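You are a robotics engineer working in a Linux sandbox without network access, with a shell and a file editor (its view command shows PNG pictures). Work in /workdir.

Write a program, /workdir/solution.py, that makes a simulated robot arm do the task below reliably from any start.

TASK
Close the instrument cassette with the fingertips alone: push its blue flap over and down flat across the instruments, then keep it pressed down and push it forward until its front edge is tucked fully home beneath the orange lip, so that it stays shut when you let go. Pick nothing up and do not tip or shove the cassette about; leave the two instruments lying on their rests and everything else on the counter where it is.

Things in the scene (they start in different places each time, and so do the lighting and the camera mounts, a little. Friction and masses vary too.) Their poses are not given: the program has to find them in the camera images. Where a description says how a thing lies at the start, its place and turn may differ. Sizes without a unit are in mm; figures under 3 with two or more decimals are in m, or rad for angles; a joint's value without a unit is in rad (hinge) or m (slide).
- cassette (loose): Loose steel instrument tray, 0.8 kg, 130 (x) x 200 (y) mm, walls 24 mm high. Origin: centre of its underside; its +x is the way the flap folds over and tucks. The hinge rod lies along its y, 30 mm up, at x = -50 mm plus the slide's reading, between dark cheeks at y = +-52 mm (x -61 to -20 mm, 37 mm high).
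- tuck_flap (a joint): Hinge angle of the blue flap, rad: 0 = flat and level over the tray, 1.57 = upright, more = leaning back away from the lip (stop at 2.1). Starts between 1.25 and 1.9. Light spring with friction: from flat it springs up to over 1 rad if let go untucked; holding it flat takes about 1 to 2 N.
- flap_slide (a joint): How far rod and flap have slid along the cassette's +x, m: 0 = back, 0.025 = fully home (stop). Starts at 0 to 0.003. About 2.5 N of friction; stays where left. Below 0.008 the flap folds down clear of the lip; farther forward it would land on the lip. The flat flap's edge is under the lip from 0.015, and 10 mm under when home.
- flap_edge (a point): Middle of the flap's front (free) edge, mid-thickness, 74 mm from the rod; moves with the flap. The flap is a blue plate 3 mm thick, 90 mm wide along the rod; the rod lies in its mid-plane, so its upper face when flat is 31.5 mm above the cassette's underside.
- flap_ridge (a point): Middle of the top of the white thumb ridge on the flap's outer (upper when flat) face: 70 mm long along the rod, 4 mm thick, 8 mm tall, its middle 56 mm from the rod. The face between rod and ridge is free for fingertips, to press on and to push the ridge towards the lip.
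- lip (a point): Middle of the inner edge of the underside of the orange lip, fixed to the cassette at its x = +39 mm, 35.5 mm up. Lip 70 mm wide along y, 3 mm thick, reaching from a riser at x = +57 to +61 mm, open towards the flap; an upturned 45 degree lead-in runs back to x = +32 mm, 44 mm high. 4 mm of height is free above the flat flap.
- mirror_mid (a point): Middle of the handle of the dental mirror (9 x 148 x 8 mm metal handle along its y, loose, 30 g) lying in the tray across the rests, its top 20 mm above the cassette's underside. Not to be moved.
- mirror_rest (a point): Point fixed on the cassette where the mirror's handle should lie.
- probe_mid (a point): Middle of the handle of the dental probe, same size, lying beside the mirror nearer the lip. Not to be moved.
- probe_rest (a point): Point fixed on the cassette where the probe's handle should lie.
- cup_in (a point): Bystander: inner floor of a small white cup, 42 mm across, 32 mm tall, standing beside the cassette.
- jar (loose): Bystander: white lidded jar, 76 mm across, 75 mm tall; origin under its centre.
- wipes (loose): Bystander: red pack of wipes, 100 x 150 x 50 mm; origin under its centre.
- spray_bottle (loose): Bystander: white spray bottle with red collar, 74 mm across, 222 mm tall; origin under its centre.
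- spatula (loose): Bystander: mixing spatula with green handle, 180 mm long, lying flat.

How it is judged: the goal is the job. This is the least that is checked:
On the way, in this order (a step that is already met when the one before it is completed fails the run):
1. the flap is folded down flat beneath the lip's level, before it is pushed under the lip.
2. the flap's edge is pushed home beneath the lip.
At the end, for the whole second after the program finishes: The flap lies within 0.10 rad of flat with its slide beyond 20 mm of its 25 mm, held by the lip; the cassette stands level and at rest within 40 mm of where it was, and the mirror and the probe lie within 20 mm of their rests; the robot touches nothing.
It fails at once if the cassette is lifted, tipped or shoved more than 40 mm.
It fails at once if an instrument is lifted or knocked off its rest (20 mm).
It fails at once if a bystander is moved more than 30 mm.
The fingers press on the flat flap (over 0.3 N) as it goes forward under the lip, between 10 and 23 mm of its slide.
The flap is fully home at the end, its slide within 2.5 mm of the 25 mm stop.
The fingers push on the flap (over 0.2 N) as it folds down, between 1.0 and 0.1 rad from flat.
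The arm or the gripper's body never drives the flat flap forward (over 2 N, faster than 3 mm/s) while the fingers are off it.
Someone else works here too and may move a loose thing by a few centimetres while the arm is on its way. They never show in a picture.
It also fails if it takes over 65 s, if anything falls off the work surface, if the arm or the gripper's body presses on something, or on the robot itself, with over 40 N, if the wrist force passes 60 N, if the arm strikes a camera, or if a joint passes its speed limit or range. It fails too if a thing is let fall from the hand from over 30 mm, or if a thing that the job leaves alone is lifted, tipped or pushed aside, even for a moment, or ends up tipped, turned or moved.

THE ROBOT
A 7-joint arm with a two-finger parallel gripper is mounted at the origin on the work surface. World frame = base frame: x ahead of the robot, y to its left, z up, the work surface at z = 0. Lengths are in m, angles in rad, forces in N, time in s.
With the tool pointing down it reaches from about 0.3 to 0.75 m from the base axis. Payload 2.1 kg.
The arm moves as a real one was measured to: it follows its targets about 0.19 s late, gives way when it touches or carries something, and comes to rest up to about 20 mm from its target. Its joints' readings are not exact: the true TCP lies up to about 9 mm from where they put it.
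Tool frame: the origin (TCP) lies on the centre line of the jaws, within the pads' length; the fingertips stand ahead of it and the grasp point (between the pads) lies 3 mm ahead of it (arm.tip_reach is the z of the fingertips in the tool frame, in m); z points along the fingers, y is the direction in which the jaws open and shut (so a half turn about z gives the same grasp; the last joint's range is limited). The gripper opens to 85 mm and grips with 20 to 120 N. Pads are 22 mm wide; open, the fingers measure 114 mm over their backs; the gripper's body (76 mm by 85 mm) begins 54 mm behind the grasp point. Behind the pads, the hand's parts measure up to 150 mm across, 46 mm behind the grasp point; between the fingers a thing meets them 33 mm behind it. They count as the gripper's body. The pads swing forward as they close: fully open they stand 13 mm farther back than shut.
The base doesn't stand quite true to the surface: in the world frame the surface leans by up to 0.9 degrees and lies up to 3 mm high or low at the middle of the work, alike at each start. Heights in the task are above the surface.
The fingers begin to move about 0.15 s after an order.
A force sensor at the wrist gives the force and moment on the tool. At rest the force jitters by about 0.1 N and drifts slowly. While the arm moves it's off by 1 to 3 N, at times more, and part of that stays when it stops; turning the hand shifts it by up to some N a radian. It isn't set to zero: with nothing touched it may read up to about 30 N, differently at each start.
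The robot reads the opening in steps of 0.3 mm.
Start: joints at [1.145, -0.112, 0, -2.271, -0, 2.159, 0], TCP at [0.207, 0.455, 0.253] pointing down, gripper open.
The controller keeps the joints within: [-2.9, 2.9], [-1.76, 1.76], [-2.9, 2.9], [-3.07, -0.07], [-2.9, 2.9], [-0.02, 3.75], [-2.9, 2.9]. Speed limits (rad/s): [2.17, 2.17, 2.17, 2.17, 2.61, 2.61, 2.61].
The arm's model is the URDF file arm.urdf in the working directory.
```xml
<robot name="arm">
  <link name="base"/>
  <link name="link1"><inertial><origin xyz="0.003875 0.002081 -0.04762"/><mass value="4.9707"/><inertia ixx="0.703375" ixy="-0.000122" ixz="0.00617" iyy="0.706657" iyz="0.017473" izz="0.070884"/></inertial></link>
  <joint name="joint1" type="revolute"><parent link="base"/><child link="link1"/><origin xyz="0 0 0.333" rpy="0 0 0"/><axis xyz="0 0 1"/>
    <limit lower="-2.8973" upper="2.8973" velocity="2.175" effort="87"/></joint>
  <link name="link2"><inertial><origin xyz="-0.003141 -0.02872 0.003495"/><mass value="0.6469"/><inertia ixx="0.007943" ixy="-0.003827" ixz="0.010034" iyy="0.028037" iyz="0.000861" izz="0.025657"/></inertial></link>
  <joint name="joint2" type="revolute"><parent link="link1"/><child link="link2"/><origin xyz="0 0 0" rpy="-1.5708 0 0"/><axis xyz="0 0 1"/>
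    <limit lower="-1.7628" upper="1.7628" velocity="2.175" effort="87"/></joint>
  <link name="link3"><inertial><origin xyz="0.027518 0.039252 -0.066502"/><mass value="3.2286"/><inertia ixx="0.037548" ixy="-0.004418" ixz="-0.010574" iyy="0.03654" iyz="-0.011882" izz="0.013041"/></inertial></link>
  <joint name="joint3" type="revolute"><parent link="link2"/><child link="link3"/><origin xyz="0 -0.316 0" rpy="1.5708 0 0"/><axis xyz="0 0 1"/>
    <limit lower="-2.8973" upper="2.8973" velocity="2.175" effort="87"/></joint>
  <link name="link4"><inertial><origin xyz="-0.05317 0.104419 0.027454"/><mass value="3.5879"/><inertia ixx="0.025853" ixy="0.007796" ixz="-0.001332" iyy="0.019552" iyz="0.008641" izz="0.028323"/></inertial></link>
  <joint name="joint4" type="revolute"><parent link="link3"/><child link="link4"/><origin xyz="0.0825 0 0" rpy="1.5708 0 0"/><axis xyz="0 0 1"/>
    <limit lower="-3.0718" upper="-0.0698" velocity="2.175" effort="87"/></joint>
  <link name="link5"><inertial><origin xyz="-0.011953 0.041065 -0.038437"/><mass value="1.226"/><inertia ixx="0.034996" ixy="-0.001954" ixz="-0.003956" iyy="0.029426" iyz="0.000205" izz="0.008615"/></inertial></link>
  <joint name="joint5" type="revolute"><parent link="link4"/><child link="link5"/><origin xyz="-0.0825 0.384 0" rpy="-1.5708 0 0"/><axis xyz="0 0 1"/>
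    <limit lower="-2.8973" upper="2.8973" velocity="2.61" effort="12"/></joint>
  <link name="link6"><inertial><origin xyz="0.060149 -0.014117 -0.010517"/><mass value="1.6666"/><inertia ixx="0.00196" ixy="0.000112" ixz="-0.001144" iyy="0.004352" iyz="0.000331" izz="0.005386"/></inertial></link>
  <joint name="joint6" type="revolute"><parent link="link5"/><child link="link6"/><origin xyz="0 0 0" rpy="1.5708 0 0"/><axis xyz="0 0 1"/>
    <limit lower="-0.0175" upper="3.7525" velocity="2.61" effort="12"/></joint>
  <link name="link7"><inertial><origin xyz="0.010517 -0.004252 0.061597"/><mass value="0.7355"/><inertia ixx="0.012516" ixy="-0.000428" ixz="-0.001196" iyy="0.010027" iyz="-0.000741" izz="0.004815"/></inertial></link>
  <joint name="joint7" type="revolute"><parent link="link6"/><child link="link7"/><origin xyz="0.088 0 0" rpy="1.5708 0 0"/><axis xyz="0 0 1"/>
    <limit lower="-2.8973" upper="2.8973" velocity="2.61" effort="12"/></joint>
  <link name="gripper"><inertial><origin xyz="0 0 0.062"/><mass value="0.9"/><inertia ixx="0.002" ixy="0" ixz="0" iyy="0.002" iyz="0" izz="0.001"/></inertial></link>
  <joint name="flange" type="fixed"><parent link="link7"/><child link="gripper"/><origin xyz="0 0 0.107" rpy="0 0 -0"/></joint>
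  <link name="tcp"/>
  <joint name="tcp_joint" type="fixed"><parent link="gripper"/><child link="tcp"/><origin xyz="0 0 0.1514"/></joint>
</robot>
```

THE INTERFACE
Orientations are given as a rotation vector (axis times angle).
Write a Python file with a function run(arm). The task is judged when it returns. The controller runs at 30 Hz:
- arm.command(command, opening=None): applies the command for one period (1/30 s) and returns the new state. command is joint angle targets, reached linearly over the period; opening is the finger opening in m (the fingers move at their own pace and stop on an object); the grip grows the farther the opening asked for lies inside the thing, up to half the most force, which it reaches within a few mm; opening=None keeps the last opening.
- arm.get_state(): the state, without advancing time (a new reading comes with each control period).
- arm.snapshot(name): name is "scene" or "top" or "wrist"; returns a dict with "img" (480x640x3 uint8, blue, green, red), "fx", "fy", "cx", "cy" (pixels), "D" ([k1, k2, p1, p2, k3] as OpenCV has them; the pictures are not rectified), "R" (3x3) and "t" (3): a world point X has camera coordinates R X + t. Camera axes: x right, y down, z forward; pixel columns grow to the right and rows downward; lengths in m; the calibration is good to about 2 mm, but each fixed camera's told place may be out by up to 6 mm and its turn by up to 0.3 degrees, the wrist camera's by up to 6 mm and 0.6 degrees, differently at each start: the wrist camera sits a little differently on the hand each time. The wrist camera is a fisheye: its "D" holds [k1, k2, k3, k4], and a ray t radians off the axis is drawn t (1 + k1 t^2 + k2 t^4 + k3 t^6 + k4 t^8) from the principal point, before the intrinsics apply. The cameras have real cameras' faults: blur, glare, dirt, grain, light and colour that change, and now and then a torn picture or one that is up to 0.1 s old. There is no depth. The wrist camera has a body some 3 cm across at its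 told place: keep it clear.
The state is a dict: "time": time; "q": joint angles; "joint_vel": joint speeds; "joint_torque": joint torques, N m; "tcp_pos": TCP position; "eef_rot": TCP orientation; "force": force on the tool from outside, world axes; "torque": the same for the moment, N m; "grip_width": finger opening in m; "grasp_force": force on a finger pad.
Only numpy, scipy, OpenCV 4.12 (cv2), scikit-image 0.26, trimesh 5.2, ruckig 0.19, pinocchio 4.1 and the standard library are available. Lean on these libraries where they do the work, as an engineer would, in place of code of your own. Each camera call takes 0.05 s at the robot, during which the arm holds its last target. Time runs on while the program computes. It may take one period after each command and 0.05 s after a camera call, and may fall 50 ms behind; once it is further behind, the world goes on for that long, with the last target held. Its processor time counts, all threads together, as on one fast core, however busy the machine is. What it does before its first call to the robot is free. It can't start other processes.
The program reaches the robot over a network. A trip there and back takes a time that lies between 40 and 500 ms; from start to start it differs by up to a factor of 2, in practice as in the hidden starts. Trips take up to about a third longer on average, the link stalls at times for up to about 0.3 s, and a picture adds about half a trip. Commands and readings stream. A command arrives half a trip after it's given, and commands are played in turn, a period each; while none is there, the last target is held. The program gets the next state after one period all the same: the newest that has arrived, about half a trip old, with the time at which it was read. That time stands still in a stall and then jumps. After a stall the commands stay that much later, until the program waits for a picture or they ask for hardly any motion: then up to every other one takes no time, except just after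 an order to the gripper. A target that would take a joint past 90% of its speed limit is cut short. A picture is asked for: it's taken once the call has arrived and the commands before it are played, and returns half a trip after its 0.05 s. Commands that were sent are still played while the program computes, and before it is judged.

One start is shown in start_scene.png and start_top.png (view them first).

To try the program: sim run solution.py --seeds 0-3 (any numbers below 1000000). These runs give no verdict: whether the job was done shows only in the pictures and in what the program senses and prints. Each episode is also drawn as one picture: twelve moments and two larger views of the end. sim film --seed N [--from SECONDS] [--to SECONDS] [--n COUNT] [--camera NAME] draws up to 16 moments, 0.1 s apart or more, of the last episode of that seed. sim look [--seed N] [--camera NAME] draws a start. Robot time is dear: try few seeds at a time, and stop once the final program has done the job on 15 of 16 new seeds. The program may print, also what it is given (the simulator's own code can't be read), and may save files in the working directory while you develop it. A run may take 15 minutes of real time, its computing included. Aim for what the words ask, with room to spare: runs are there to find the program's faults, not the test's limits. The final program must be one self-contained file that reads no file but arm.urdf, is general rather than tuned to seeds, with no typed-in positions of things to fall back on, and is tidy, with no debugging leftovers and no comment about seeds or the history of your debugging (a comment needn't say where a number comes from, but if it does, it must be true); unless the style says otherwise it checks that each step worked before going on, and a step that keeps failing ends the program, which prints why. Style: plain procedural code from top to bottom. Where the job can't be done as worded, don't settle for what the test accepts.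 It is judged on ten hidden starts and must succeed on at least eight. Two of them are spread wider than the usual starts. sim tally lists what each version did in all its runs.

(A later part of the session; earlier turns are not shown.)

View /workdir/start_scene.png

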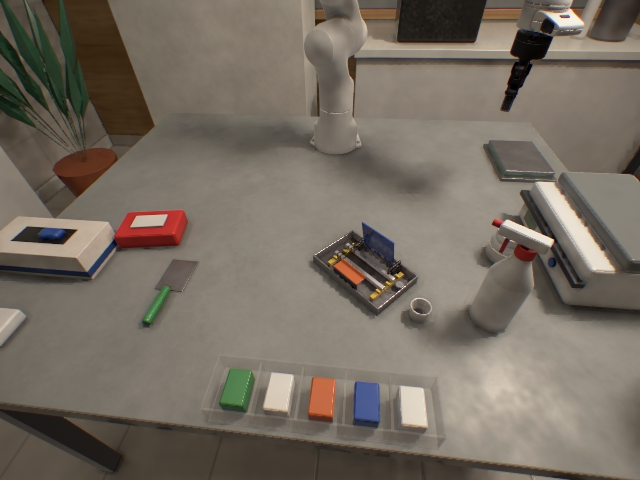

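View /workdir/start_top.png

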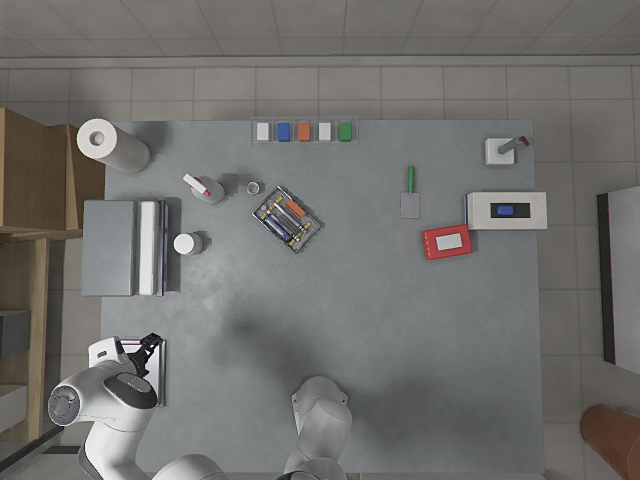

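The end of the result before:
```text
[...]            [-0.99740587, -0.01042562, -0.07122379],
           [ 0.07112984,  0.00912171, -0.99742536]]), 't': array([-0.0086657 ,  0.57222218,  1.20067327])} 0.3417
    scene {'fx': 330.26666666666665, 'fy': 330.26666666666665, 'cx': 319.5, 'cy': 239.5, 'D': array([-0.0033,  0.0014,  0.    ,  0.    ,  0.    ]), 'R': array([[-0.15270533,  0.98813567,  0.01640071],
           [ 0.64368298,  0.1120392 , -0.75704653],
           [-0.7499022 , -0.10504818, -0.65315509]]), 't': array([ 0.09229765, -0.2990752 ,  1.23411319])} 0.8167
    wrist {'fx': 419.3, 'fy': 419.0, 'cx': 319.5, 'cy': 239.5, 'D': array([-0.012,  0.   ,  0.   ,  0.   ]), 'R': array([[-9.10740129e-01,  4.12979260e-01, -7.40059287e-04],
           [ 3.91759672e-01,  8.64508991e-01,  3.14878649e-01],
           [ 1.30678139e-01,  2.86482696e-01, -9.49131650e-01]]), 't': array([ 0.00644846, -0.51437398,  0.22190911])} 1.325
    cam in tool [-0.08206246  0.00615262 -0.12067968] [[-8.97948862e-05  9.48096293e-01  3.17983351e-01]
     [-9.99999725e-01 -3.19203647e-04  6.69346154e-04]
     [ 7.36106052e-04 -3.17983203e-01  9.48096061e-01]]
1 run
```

```bash
cd /workdir; cat > t.py <<'E'
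import cv2,numpy as np
from scipy import ndimage as ni
ims=[cv2.imread(f'pics/look_{i}.png') for i in range(1,9)]
o=[]
for im in ims:
    h=cv2.cvtColor(cv2.GaussianBlur(im,(0,0),0.8),cv2.COLOR_BGR2HSV)
    org=(h[...,0]>=5)&(h[...,0]<=17)&(h[...,1]>110)&(h[...,2]>80)
    yel=(h[...,0]>=19)&(h[...,0]<=34)&(h[...,1]>80)&(h[...,2]>70)
    v=im.copy(); v[org]=(0,0,255); v[yel]=(0,255,0)
    o.append(np.vstack([cv2.resize(a[150:300,240:400],None,fx=2.5,fy=2.5,interpolation=cv2.INTER_NEAREST) for a in (im,v)]))
cv2.imwrite('m.png',np.vstack([np.hstack(o[:4]),np.hstack(o[4:])]))
E
python t.py
```

View /workdir/m.png

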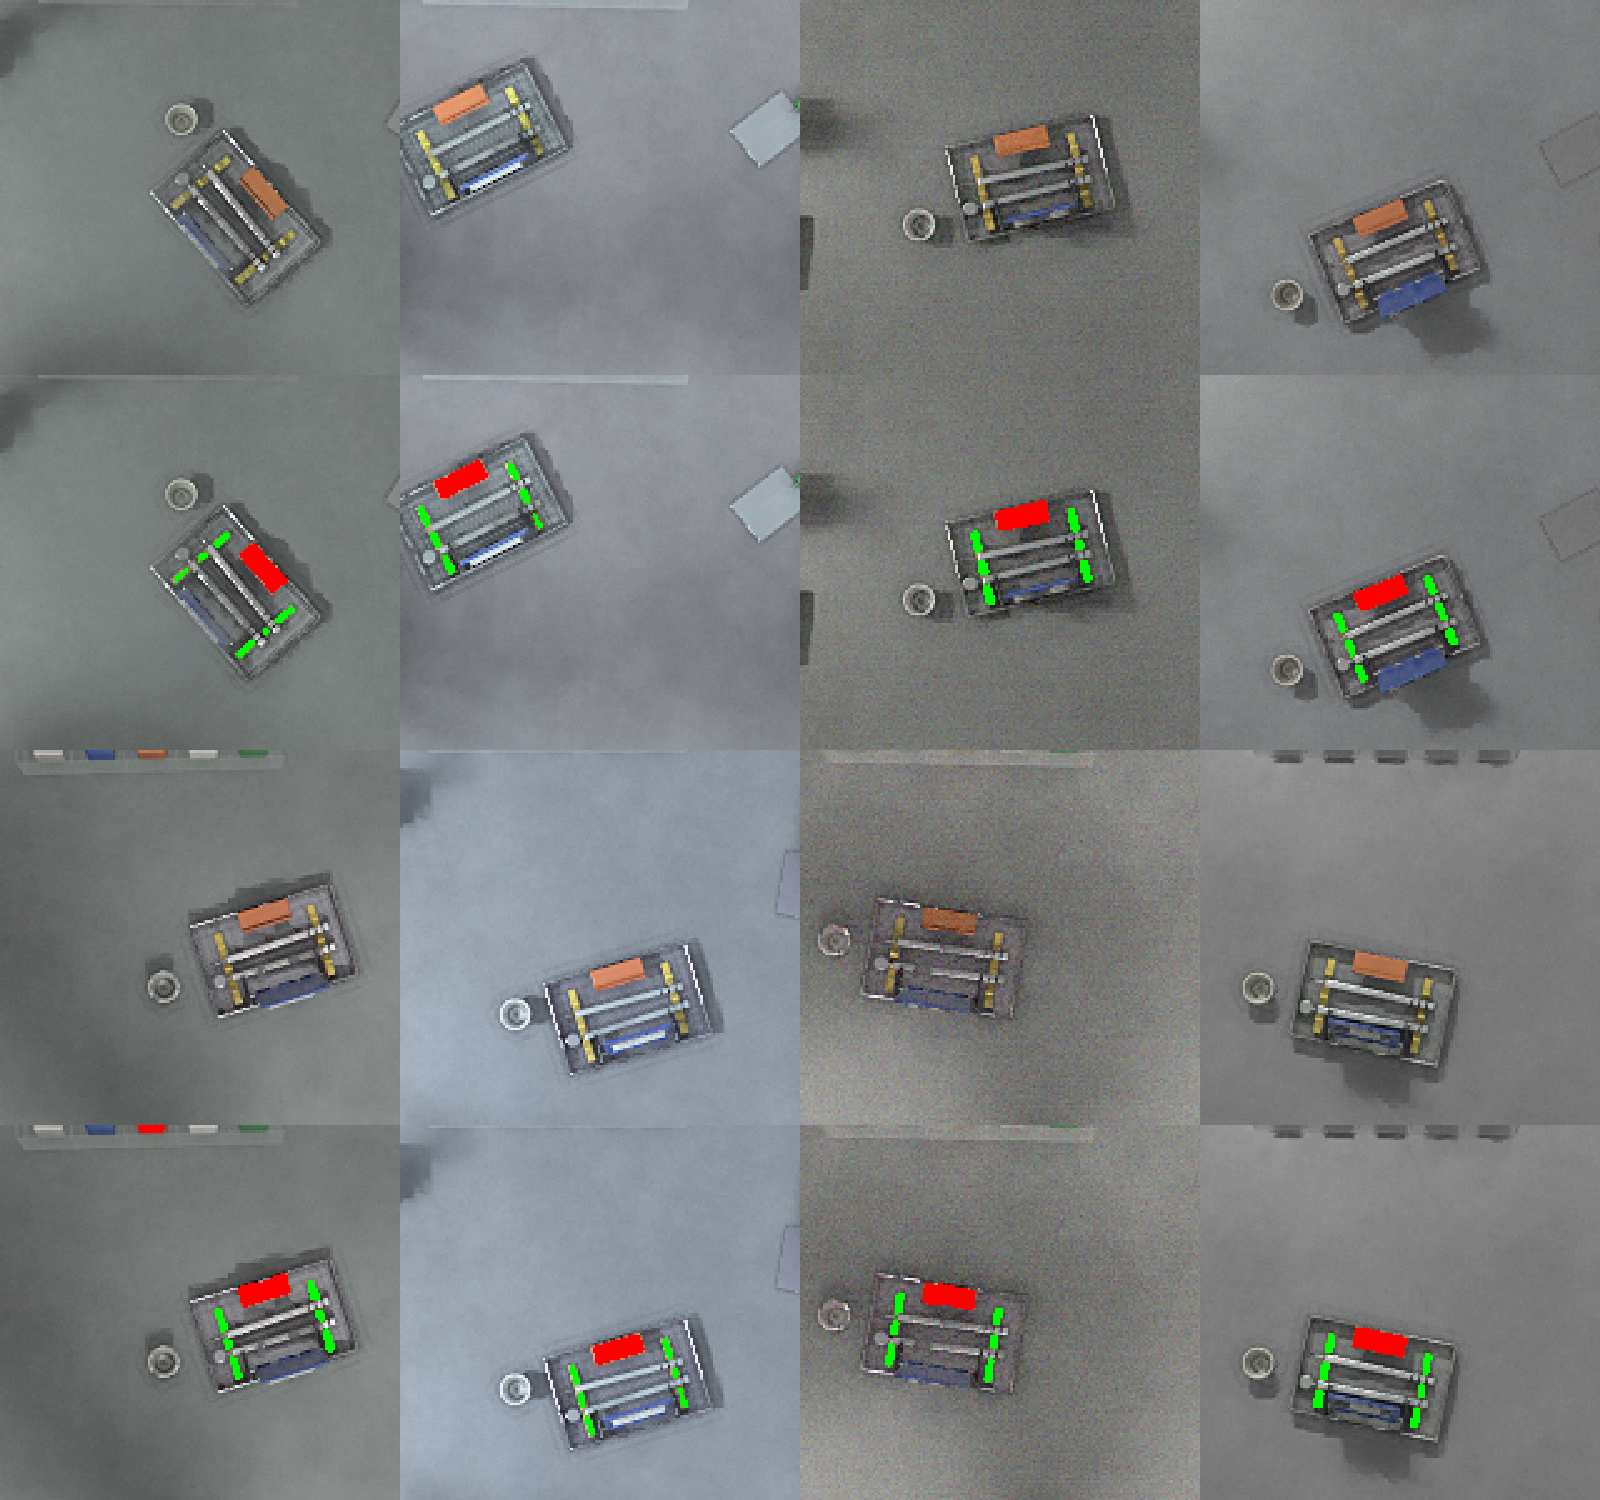

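```bash
cd /workdir; cat > p1.py <<'E'
import numpy as np, pickle, cv2, pinocchio as pin, os, glob
from scipy.spatial.transform import Rotation as Ro
M=pin.buildModelFromUrdf('arm.urdf'); D=M.createData(); F=M.getFrameId('tcp')
def fk(q):
    pin.framesForwardKinematics(M,D,q); return D.oMf[F].translation.copy(),D.oMf[F].rotation.copy()
def ik(p,R,q):
    q=q.copy()
    for _ in range(20):
        p0,R0=fk(q); e=np.r_[p-p0,pin.log3(R@R0.T)]
        if np.abs(e).max()<1e-6: break
        J=pin.computeFrameJacobian(M,D,q,F,pin.LOCAL_WORLD_ALIGNED)
        q+=J.T@np.linalg.solve(J@J.T+1e-5*np.eye(6),e)
    return q
def down(y): return Ro.from_euler('z',y).as_matrix()@np.diag([1.,-1,-1])
def plane(p,uv,z):
    K=np.array([[p['fx'],0,p['cx']],[0,p['fy'],p['cy']],[0,0,1]])
    n=cv2.undistortPoints(uv.astype(float).reshape(-1,1,2),K,p['D']).reshape(-1,2)
    d=np.c_[n,np.ones(len(n))]@p['R']; c=-p['R'].T@p['t']
    return c+d*((z-c[2])/d[:,2])[:,None]
def coarse(p):
    h=cv2.cvtColor(cv2.GaussianBlur(p['img'],(0,0),0.8),cv2.COLOR_BGR2HSV)
    org=(h[...,0]>=5)&(h[...,0]<=17)&(h[...,1]>110)&(h[...,2]>80)
    yel=(h[...,0]>=19)&(h[...,0]<=34)&(h[...,1]>80)&(h[...,2]>70)
    Y=plane(p,np.argwhere(yel)[:,::-1],0.015)[:,:2]
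    n,l,st,ce=cv2.connectedComponentsWithStats(org.astype(np.uint8)); best=None
    for i in range(1,n):
        if not 80<st[i,4]<400: continue
        P=plane(p,np.argwhere(l==i)[:,::-1],0.039)[:,:2]; c=P.mean(0)
        near=Y[np.linalg.norm(Y-c,axis=1)<0.13]
        if len(near)<30 or np.hypot(*c)>0.85: continue
        x=np.linalg.eigh(np.cov(P.T))[1][:,0]; x*=np.sign(x@(c-near.mean(0)))
        best=(c-0.0465*x,np.arctan2(x[1],x[0]))
    return best
def run(arm):
    log=[];pics=[]
    s=arm.get_state(); q=s['q'].copy()
    top=arm.snapshot('top'); c,yaw=coarse(top); print(c,yaw)
    cur=[s['tcp_pos'].copy(),1.145]
    def go(p,y,T,hold,op=0.0):
        nonlocal q
        p0,y0=cur; n=int(T*30)
        for i in range(1,n+1+int(hold*30)):
            u=min(1,i/n); u=u**3*(10-15*u+6*u*u)
            pp=p0+u*(p-p0); q=ik(pp,down(y0+u*(y-y0)),q); st=arm.command(q,op); log.append((pp,q.copy(),st))
        cur[:]=p,y
    def W(x,y,z): return np.r_[c+Ro.from_euler('z',yaw).as_matrix()[:2,:2]@[x,y],z]
    go(np.array([0.35,0.2,0.33]),0.6,1.5,0)
    for x,y,z,T in [(0.03,0,0.22,2),(0.06,0,0.15,1.2),(0.0,0,0.15,1.2),(-0.06,0,0.15,1.2),(-0.11,0,0.15,1.2),(-0.11,0,0.095,1.2)]:
        go(W(x,y,z),yaw,T,0.8)
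        p=arm.snapshot('wrist'); st=arm.get_state(); pics.append((p,st))
        print(np.round(st['time'],2),np.round(1000*(st['tcp_pos']-cur[0]),1),np.round(pin.log3(Ro.from_rotvec(st['eef_rot']).as_matrix()@down(yaw).T),3),np.round(st['force'],1),st['grip_width'])
    pickle.dump(dict(top=top,top2=arm.snapshot('top'),scene=arm.snapshot('scene'),pics=pics,log=log,c=c,yaw=yaw),open('d/s_%d.pkl'%int(c[0]*1e4),'wb'))
E
sim run p1.py --seeds 0-2; ls d
```

```text
seed 0: ran (20.05 s)
  peaks (forces smoothed over 0.04 s; joint_speed as a share of its limit): {'wrist_N': 1.63, 'joint_speed': 0.33}
  printed:
    [ 0.55707423 -0.04698229] -0.8236251995055537
    5.14 [-5.4  0.1 -3.8] [-0.007  0.01   0.026] [  5.3   7.9 -16. ] 0.0
    7.65 [-7.1 -0.3 -2.2] [-0.013  0.02  -0.009] [  5.4   8.  -15.8] 0.0
    10.14 [ 3.7 -1.8 -6. ] [0.003 0.021 0.014] [  5.5   7.9 -15.8] 0.0
    12.65 [ 3.2 -3.3 -5.4] [-0.002  0.024  0.013] [  5.8   8.  -15.9] 0.0
    15.12 [ 3.  -3.6 -5.1] [-0.005  0.025  0.013] [  5.6   7.8 -15.9] 0.0
    17.62 [-2.5 -2.1 -0.9] [-0.015  0.019 -0.007] [  5.6   7.8 -15.8] 0.0
seed 1: ran (20.27 s)
  peaks (forces smoothed over 0.04 s; joint_speed as a share of its limit): {'wrist_N': 1.67, 'joint_speed': 0.48}
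  printed:
    [0.66041922 0.15263946] 0.48556582855899627
    5.18 [-0.4 -1.7 -4.4] [-0.015 -0.016 -0.01 ] [ 0.9 -9.  -4.1] 0.0
    7.66 [-6.5 -2.6 -2.9] [-0.02   0.013 -0.01 ] [ 0.7 -9.1 -4. ] 0.0
    10.16 [ 4.6  3.7 -7.5] [ 0.006  0.019 -0.016] [ 1.2 -9.  -3.9] 0.0
    12.72 [ 4.2  3.  -6.8] [ 0.002  0.021 -0.017] [ 1.2 -9.1 -3.9] 0.0
    15.24 [ 3.7  2.1 -6.2] [-0.     0.022 -0.014] [ 1.2 -8.9 -4.1] 0.0
    17.77 [-2.5 -0.9 -1.4] [-0.018  0.018 -0.008] [ 1.  -8.9 -3.9] 0.0
seed 2: ran (18.94 s)
  peaks (forces smoothed over 0.04 s; joint_speed as a share of its limit): {'wrist_N': 1.66, 'joint_speed': 0.4}
  printed:
    [ 0.60109927 -0.01116055] 0.2197686850219914
    4.92 [-1.5 -0.8 -4.6] [-0.015 -0.01  -0.008] [ -0.4  -3.6 -13.4] 0.0
    7.29 [-7.2 -0.8 -2.4] [-0.014  0.018 -0.01 ] [ -0.6  -3.7 -13.5] 0.0
    9.62 [ 4.3  1.5 -6.3] [ 0.004  0.02  -0.016] [ -0.4  -3.7 -13.6] 0.0
    12.08 [ 3.2 -0.3 -5.2] [0.004 0.022 0.008] [ -0.5  -3.8 -13.5] 0.0
    14.44 [ 2.2 -1.7 -4.2] [0.001 0.024 0.014] [ -0.2  -3.7 -13.7] 0.0
    16.79 [-3.5 -0.  -0.5] [-0.009  0.021 -0.007] [ -0.5  -3.7 -13.3] 0.0
seed 0 drawn, picture: /workdir/pics/film_4_0.png
seed 1 drawn, picture: /workdir/pics/film_4_1.png
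seed 2 drawn, picture: /workdir/pics/film_4_2.png
3 run
p0.pkl
s_5570.pkl
s_6010.pkl
s_6604.pkl
```

```bash
cd /workdir; cat > t.py <<'E'
import cv2,numpy as np,pickle
for n in (5570,6010,6604):
    d=pickle.load(open(f'd/s_{n}.pkl','rb'))
    i=[p['img'] for p,_ in d['pics']]
    cv2.imwrite(f'm{n}.png',np.vstack([np.hstack(i[:3]),np.hstack(i[3:])]))
E
python t.py; python -c "import matplotlib"
```

View /workdir/m5570.png

View /workdir/m6604.png

View /workdir/pics/film_4_2.png

```text
Traceback (most recent call last):
  File "<string>", line 1, in <module>
    import matplotlib
ModuleNotFoundError: No module named 'matplotlib'
```

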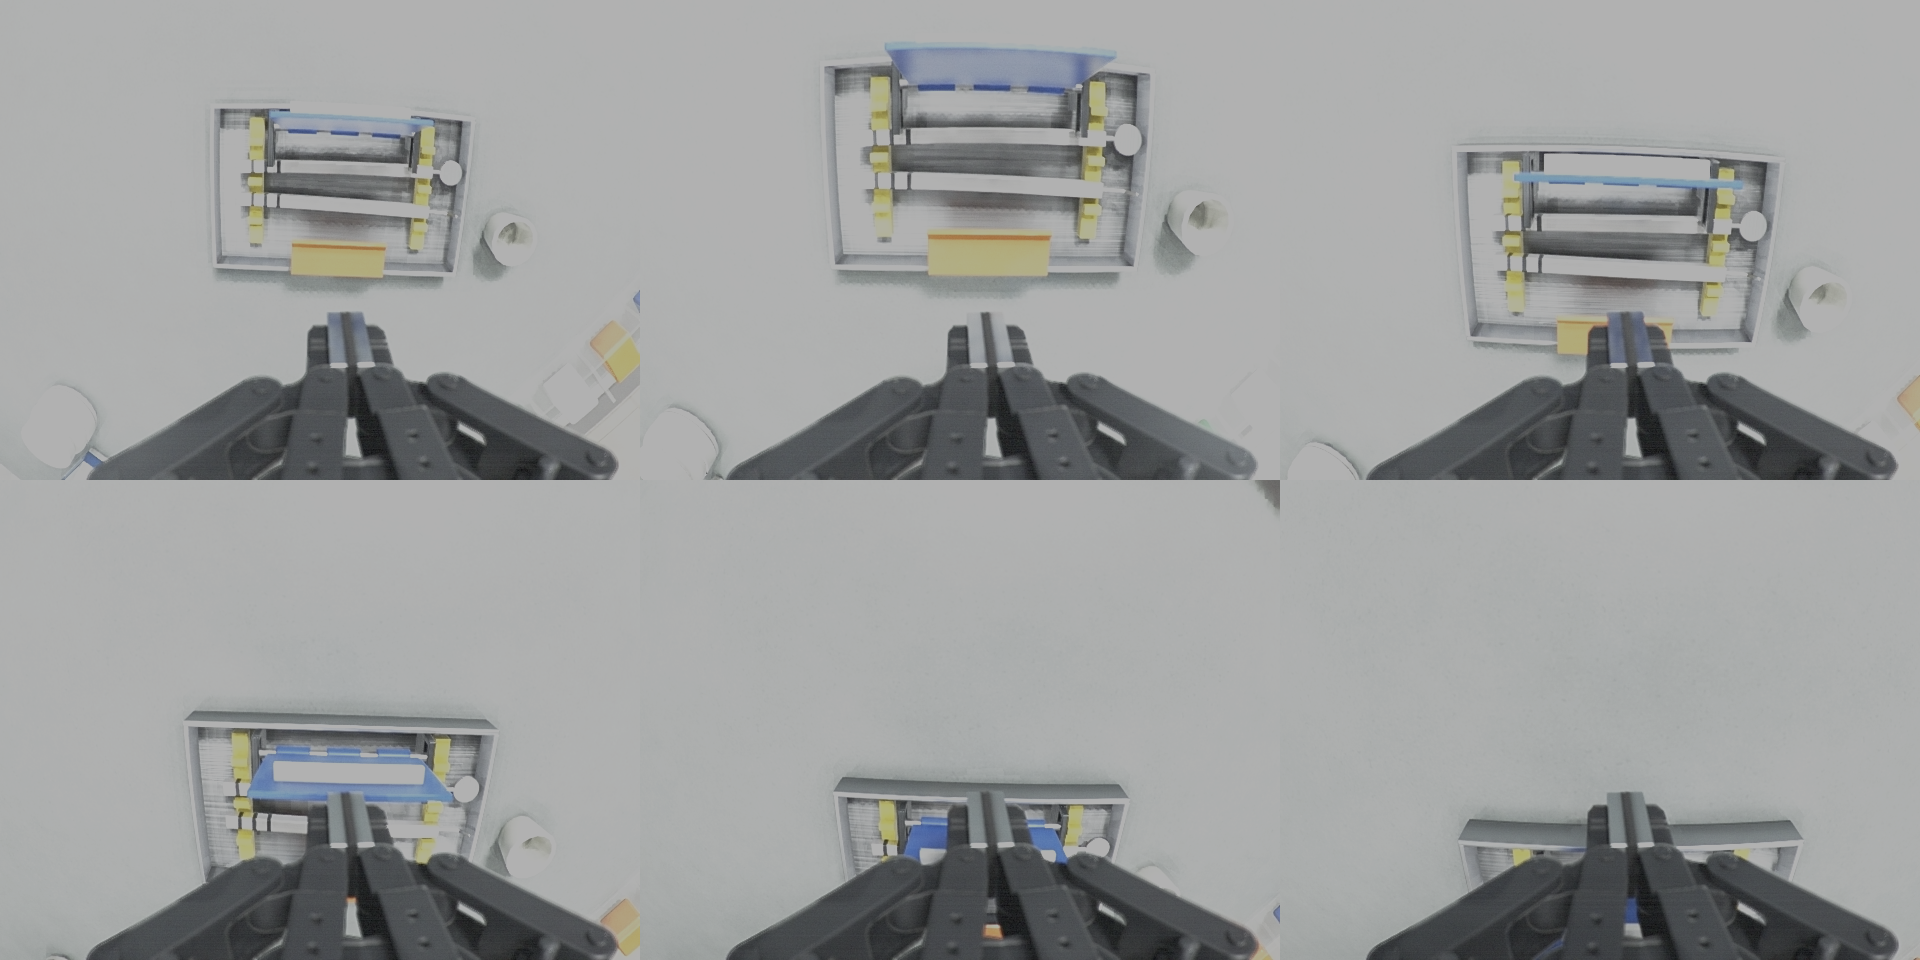

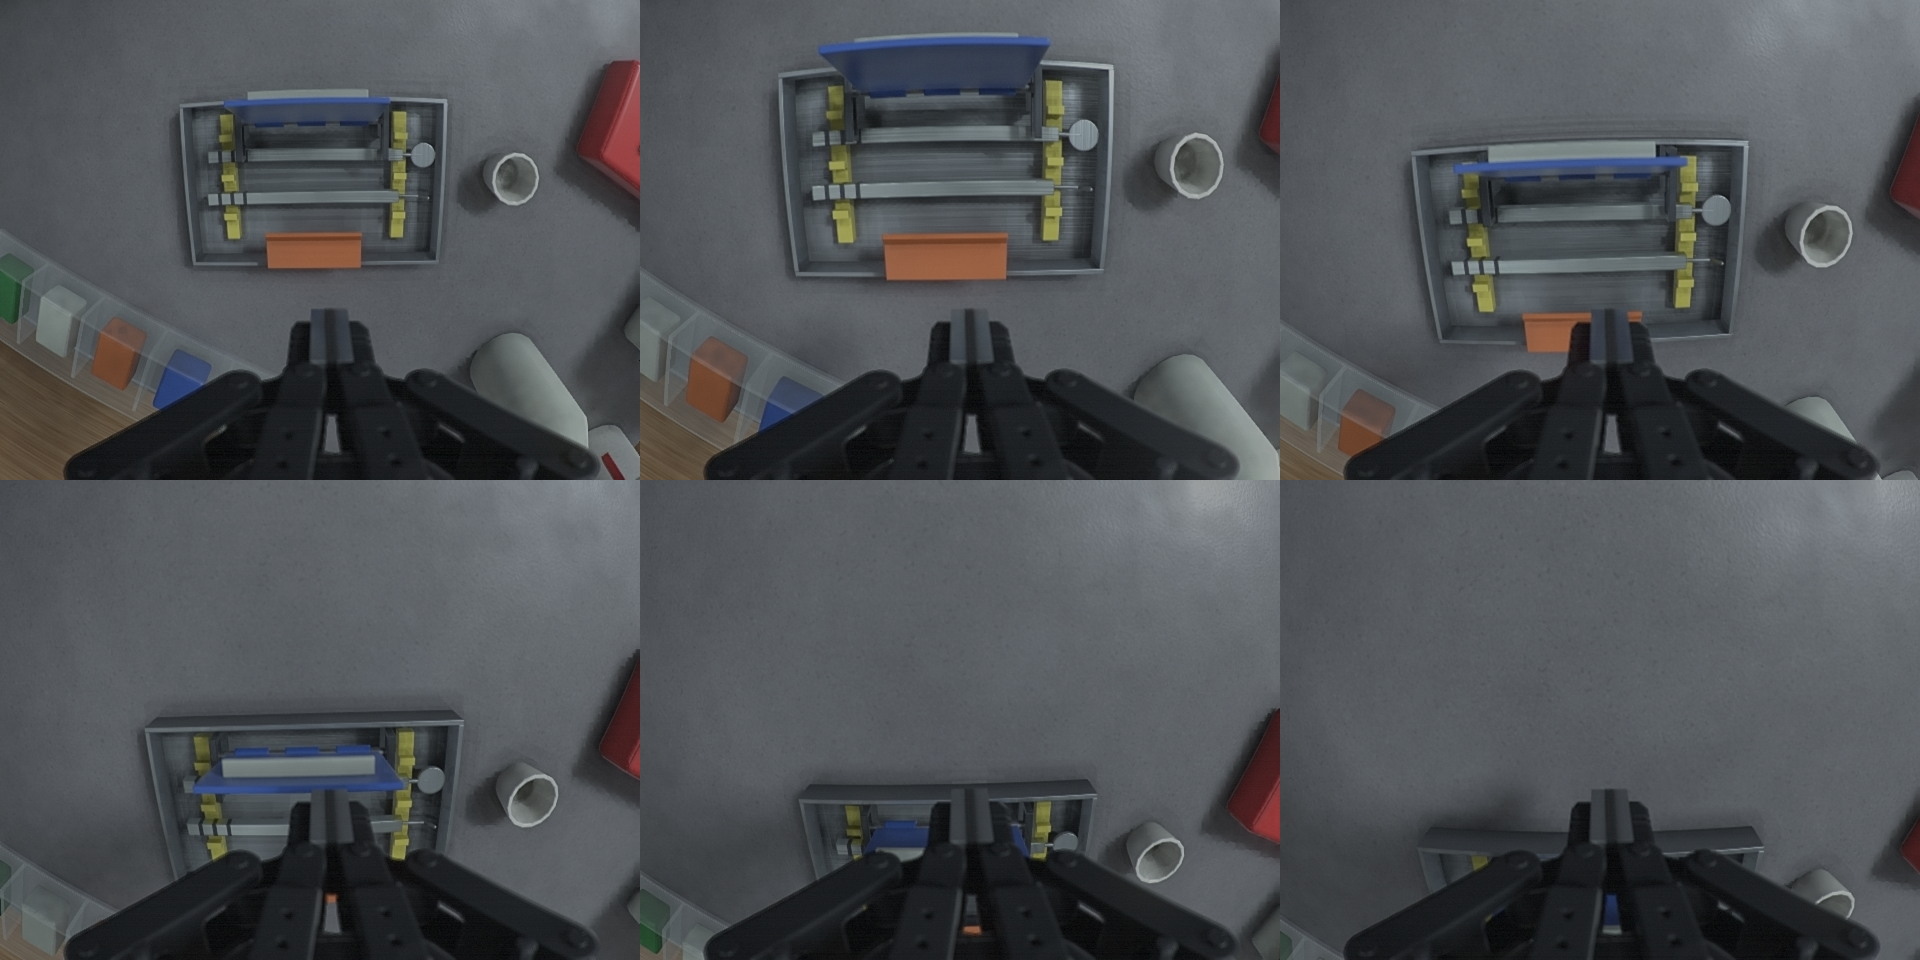

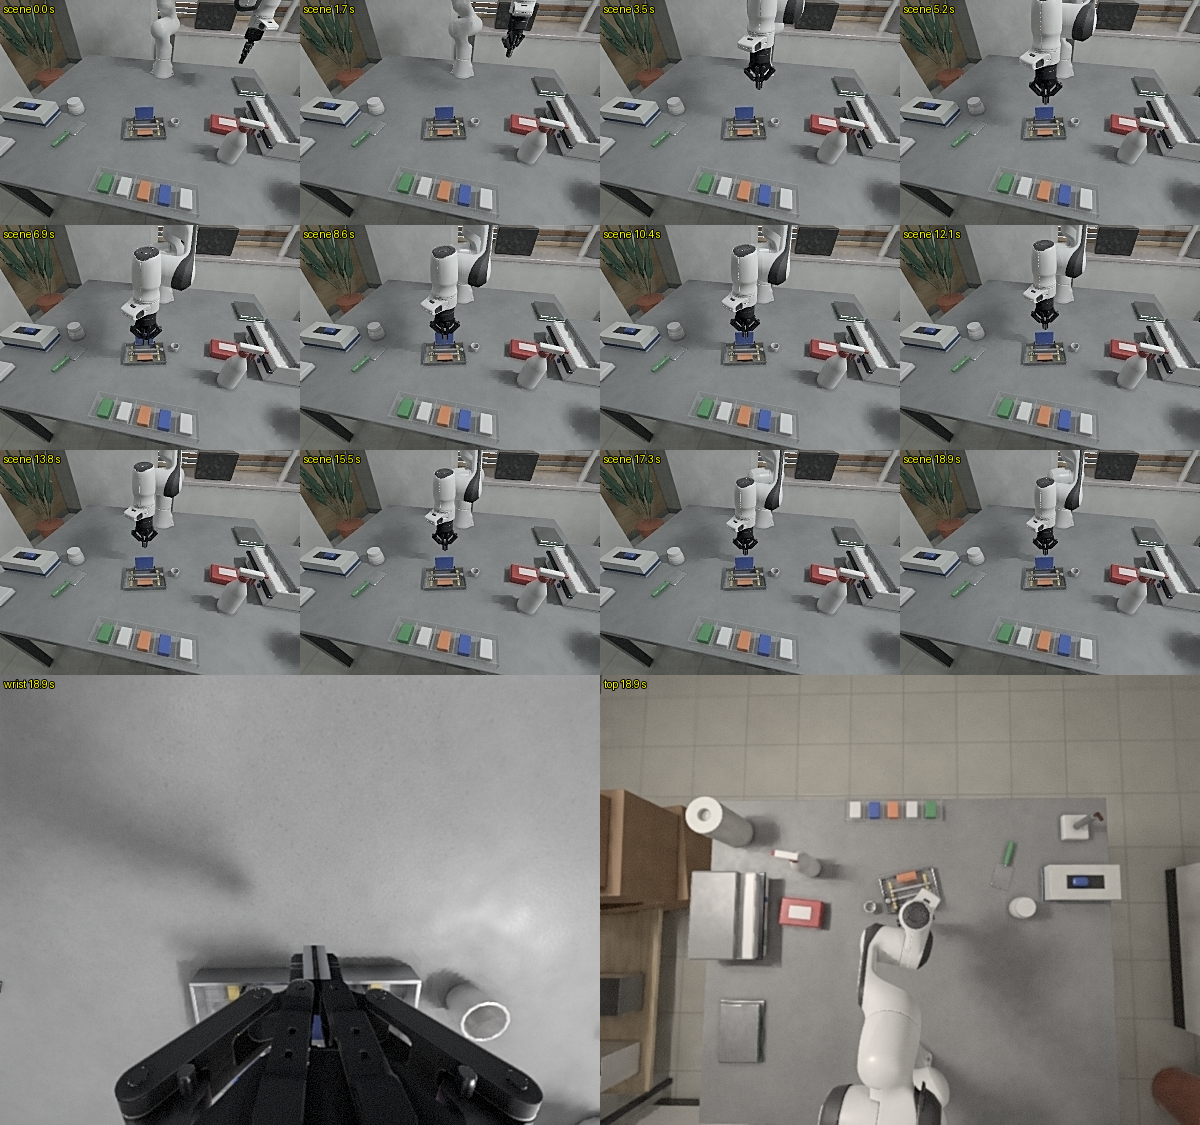

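```bash
cd /workdir; cat > plot.py <<'E'
import cv2,numpy as np
def plot(panels,fn,W=1500,H=200):
    out=[]
    cols=[(200,0,0),(0,150,0),(0,0,220),(0,160,200),(180,0,180),(90,90,90),(0,0,0)]
    for title,t,Y in panels:
        Y=np.asarray(Y).reshape(len(t),-1); im=np.full((H,W,3),255,np.uint8); lo,hi=np.nanmin(Y),np.nanmax(Y)+1e-9
        X=50+(t-t[0])/(t[-1]-t[0])*(W-60); fy=lambda y:H-15-(y-lo)/(hi-lo)*(H-30)
        for s in np.arange(np.ceil(t[0]),t[-1]):
            x=int(50+(s-t[0])/(t[-1]-t[0])*(W-60)); cv2.line(im,(x,0),(x,H),(225,)*3); cv2.putText(im,'%d'%s,(x,H-2),0,.35,(0,0,0))
        for v in np.linspace(lo,hi,5): cv2.line(im,(50,int(fy(v))),(W,int(fy(v))),(225,)*3); cv2.putText(im,'%.1f'%v,(0,int(fy(v))+4),0,.4,(0,0,0))
        if lo<0<hi: cv2.line(im,(50,int(fy(0))),(W,int(fy(0))),(150,)*3)
        for k in range(Y.shape[1]): cv2.polylines(im,[np.c_[X,fy(np.nan_to_num(Y[:,k]))].astype(np.int32)],False,cols[k%7],1,cv2.LINE_AA)
        cv2.putText(im,title,(60,12),0,.45,(0,0,0)); out.append(im)
    cv2.imwrite(fn,np.vstack(out))
E
cat > t.py <<'E'
import cv2,numpy as np,pickle
from plot import plot
from scipy.spatial.transform import Rotation as Ro
np.set_printoptions(precision=4,suppress=True,linewidth=150)
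for n in (5570,6010,6604):
    d=pickle.load(open(f'd/s_{n}.pkl','rb'))
    for p,s in d['pics'][1:3]:
        R=Ro.from_rotvec(s['eef_rot']).as_matrix()
        print(n,p['fx'],p['fy'],p['cx'],p['cy'],p['D'],R.T@(-p['R'].T@p['t']-s['tcp_pos']),Ro.from_matrix(R.T@p['R'].T).as_euler('xyz',degrees=True))
    L=d['log']; qc=np.array([l[1] for l in L]); q=np.array([l[2]['q'] for l in L]); t=np.array([l[2]['time'] for l in L]); v=np.array([l[2]['joint_vel'] for l in L])
    f=np.array([l[2]['force'] for l in L]); i=np.arange(len(t))/30
    for j in range(7):
        best=None
        for dl in range(0,20):
            e=(qc[:len(q)-dl]-q[dl:])[:,j]; vv=v[dl:,j]; m=abs(vv)>0.02
            if m.sum()<10: continue
            A=np.c_[vv,np.sign(vv),np.ones(len(vv))][m]; x=np.linalg.lstsq(A,e[m])[0]; r=np.std(A@x-e[m])
            if best is None or r<best[0]: best=(r,dl,x)
        print(j,best)
    if n==6010: plot([('q%d cmd,q (mrad)'%j,i[100:],1000*np.c_[qc[100:,j],q[100:,j],]) for j in (1,3,5)]+[('err',i[100:],1000*(qc-q)[100:].clip(-.04,.04)),('f',i[100:],(f-f[0])[100:]),('dt',i[100:],np.diff(t,prepend=0)[100:]*1000)],'m.png')
E
python t.py
```

View /workdir/m.png

View /workdir/m6010.png

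```text
5570 419.3 419.0 319.5 239.5 [-0.012  0.     0.     0.   ] [-0.0821  0.0061 -0.1207] [-18.5403  -0.0418 -90.0042]
5570 419.3 419.0 319.5 239.5 [-0.012  0.     0.     0.   ] [-0.0821  0.0061 -0.1207] [-18.5397  -0.0414 -90.0064]
0 (np.float64(0.004905468757652225), 15, array([-0.0082,  0.0068,  0.0001]))
1 (np.float64(0.006676009218024159), 15, array([ 0.0714,  0.0159, -0.0173]))
2 (np.float64(0.003445409994942404), 14, array([0.0099, 0.0037, 0.0045]))
3 (np.float64(0.007634781562494401), 14, array([ 0.1093,  0.0201, -0.006 ]))
4 (np.float64(0.003900642291544104), 13, array([ 0.0577,  0.0195, -0.0003]))
5 (np.float64(0.008352666553093547), 14, array([-0.0212,  0.0241,  0.0014]))
6 (np.float64(0.004482819987953218), 13, array([0.0606, 0.026 , 0.0039]))
6010 419.3 419.0 319.5 239.5 [-0.012  0.     0.     0.   ] [-0.0821  0.0062 -0.1207] [-18.5381  -0.0447 -90.0031]
6010 419.3 419.0 319.5 239.5 [-0.012  0.     0.     0.   ] [-0.0821  0.0061 -0.1207] [-18.541   -0.0412 -90.003 ]
0 (np.float64(0.004347628953431317), 12, array([-0.0203,  0.0169,  0.0041]))
1 (np.float64(0.006215576513840518), 13, array([ 0.0542,  0.0163, -0.0156]))
2 (np.float64(0.005891305744279023), 10, array([0.0216, 0.0124, 0.0005]))
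3 (np.float64(0.008043794740571892), 11, array([ 0.1227,  0.0224, -0.0047]))
4 (np.float64(0.004636249252902785), 10, array([ 0.09  ,  0.0163, -0.0014]))
5 (np.float64(0.009674846788912363), 11, array([-0.0128,  0.0251,  0.0026]))
6 (np.float64(0.0027351149762211884), 10, array([0.0791, 0.0262, 0.0077]))
6604 419.3 419.0 319.5 239.5 [-0.012  0.     0.     0.   ] [-0.0821  0.0061 -0.1207] [-18.5386  -0.0408 -90.0032]
6604 419.3 419.0 319.5 239.5 [-0.012  0.     0.     0.   ] [-0.0821  0.0061 -0.1207] [-18.5406  -0.0415 -90.0039]
0 (np.float64(0.006253606512845238), 16, array([-0.0512,  0.0182,  0.0026]))
1 (np.float64(0.00781581739482102), 16, array([ 0.0575,  0.0174, -0.0159]))
2 (np.float64(0.004835066727643385), 14, array([-0.0219,  0.0129,  0.    ]))
3 (np.float64(0.010647495131674314), 14, array([ 0.1257,  0.0284, -0.0066]))
4 (np.float64(0.0024661570525529868), 14, array([0.0571, 0.0151, 0.0007]))
5 (np.float64(0.01379236152344668), 14, array([-0.0153,  0.0338, -0.0028]))
6 (np.float64(0.0037722603269201033), 14, array([0.0655, 0.0249, 0.0075]))
```

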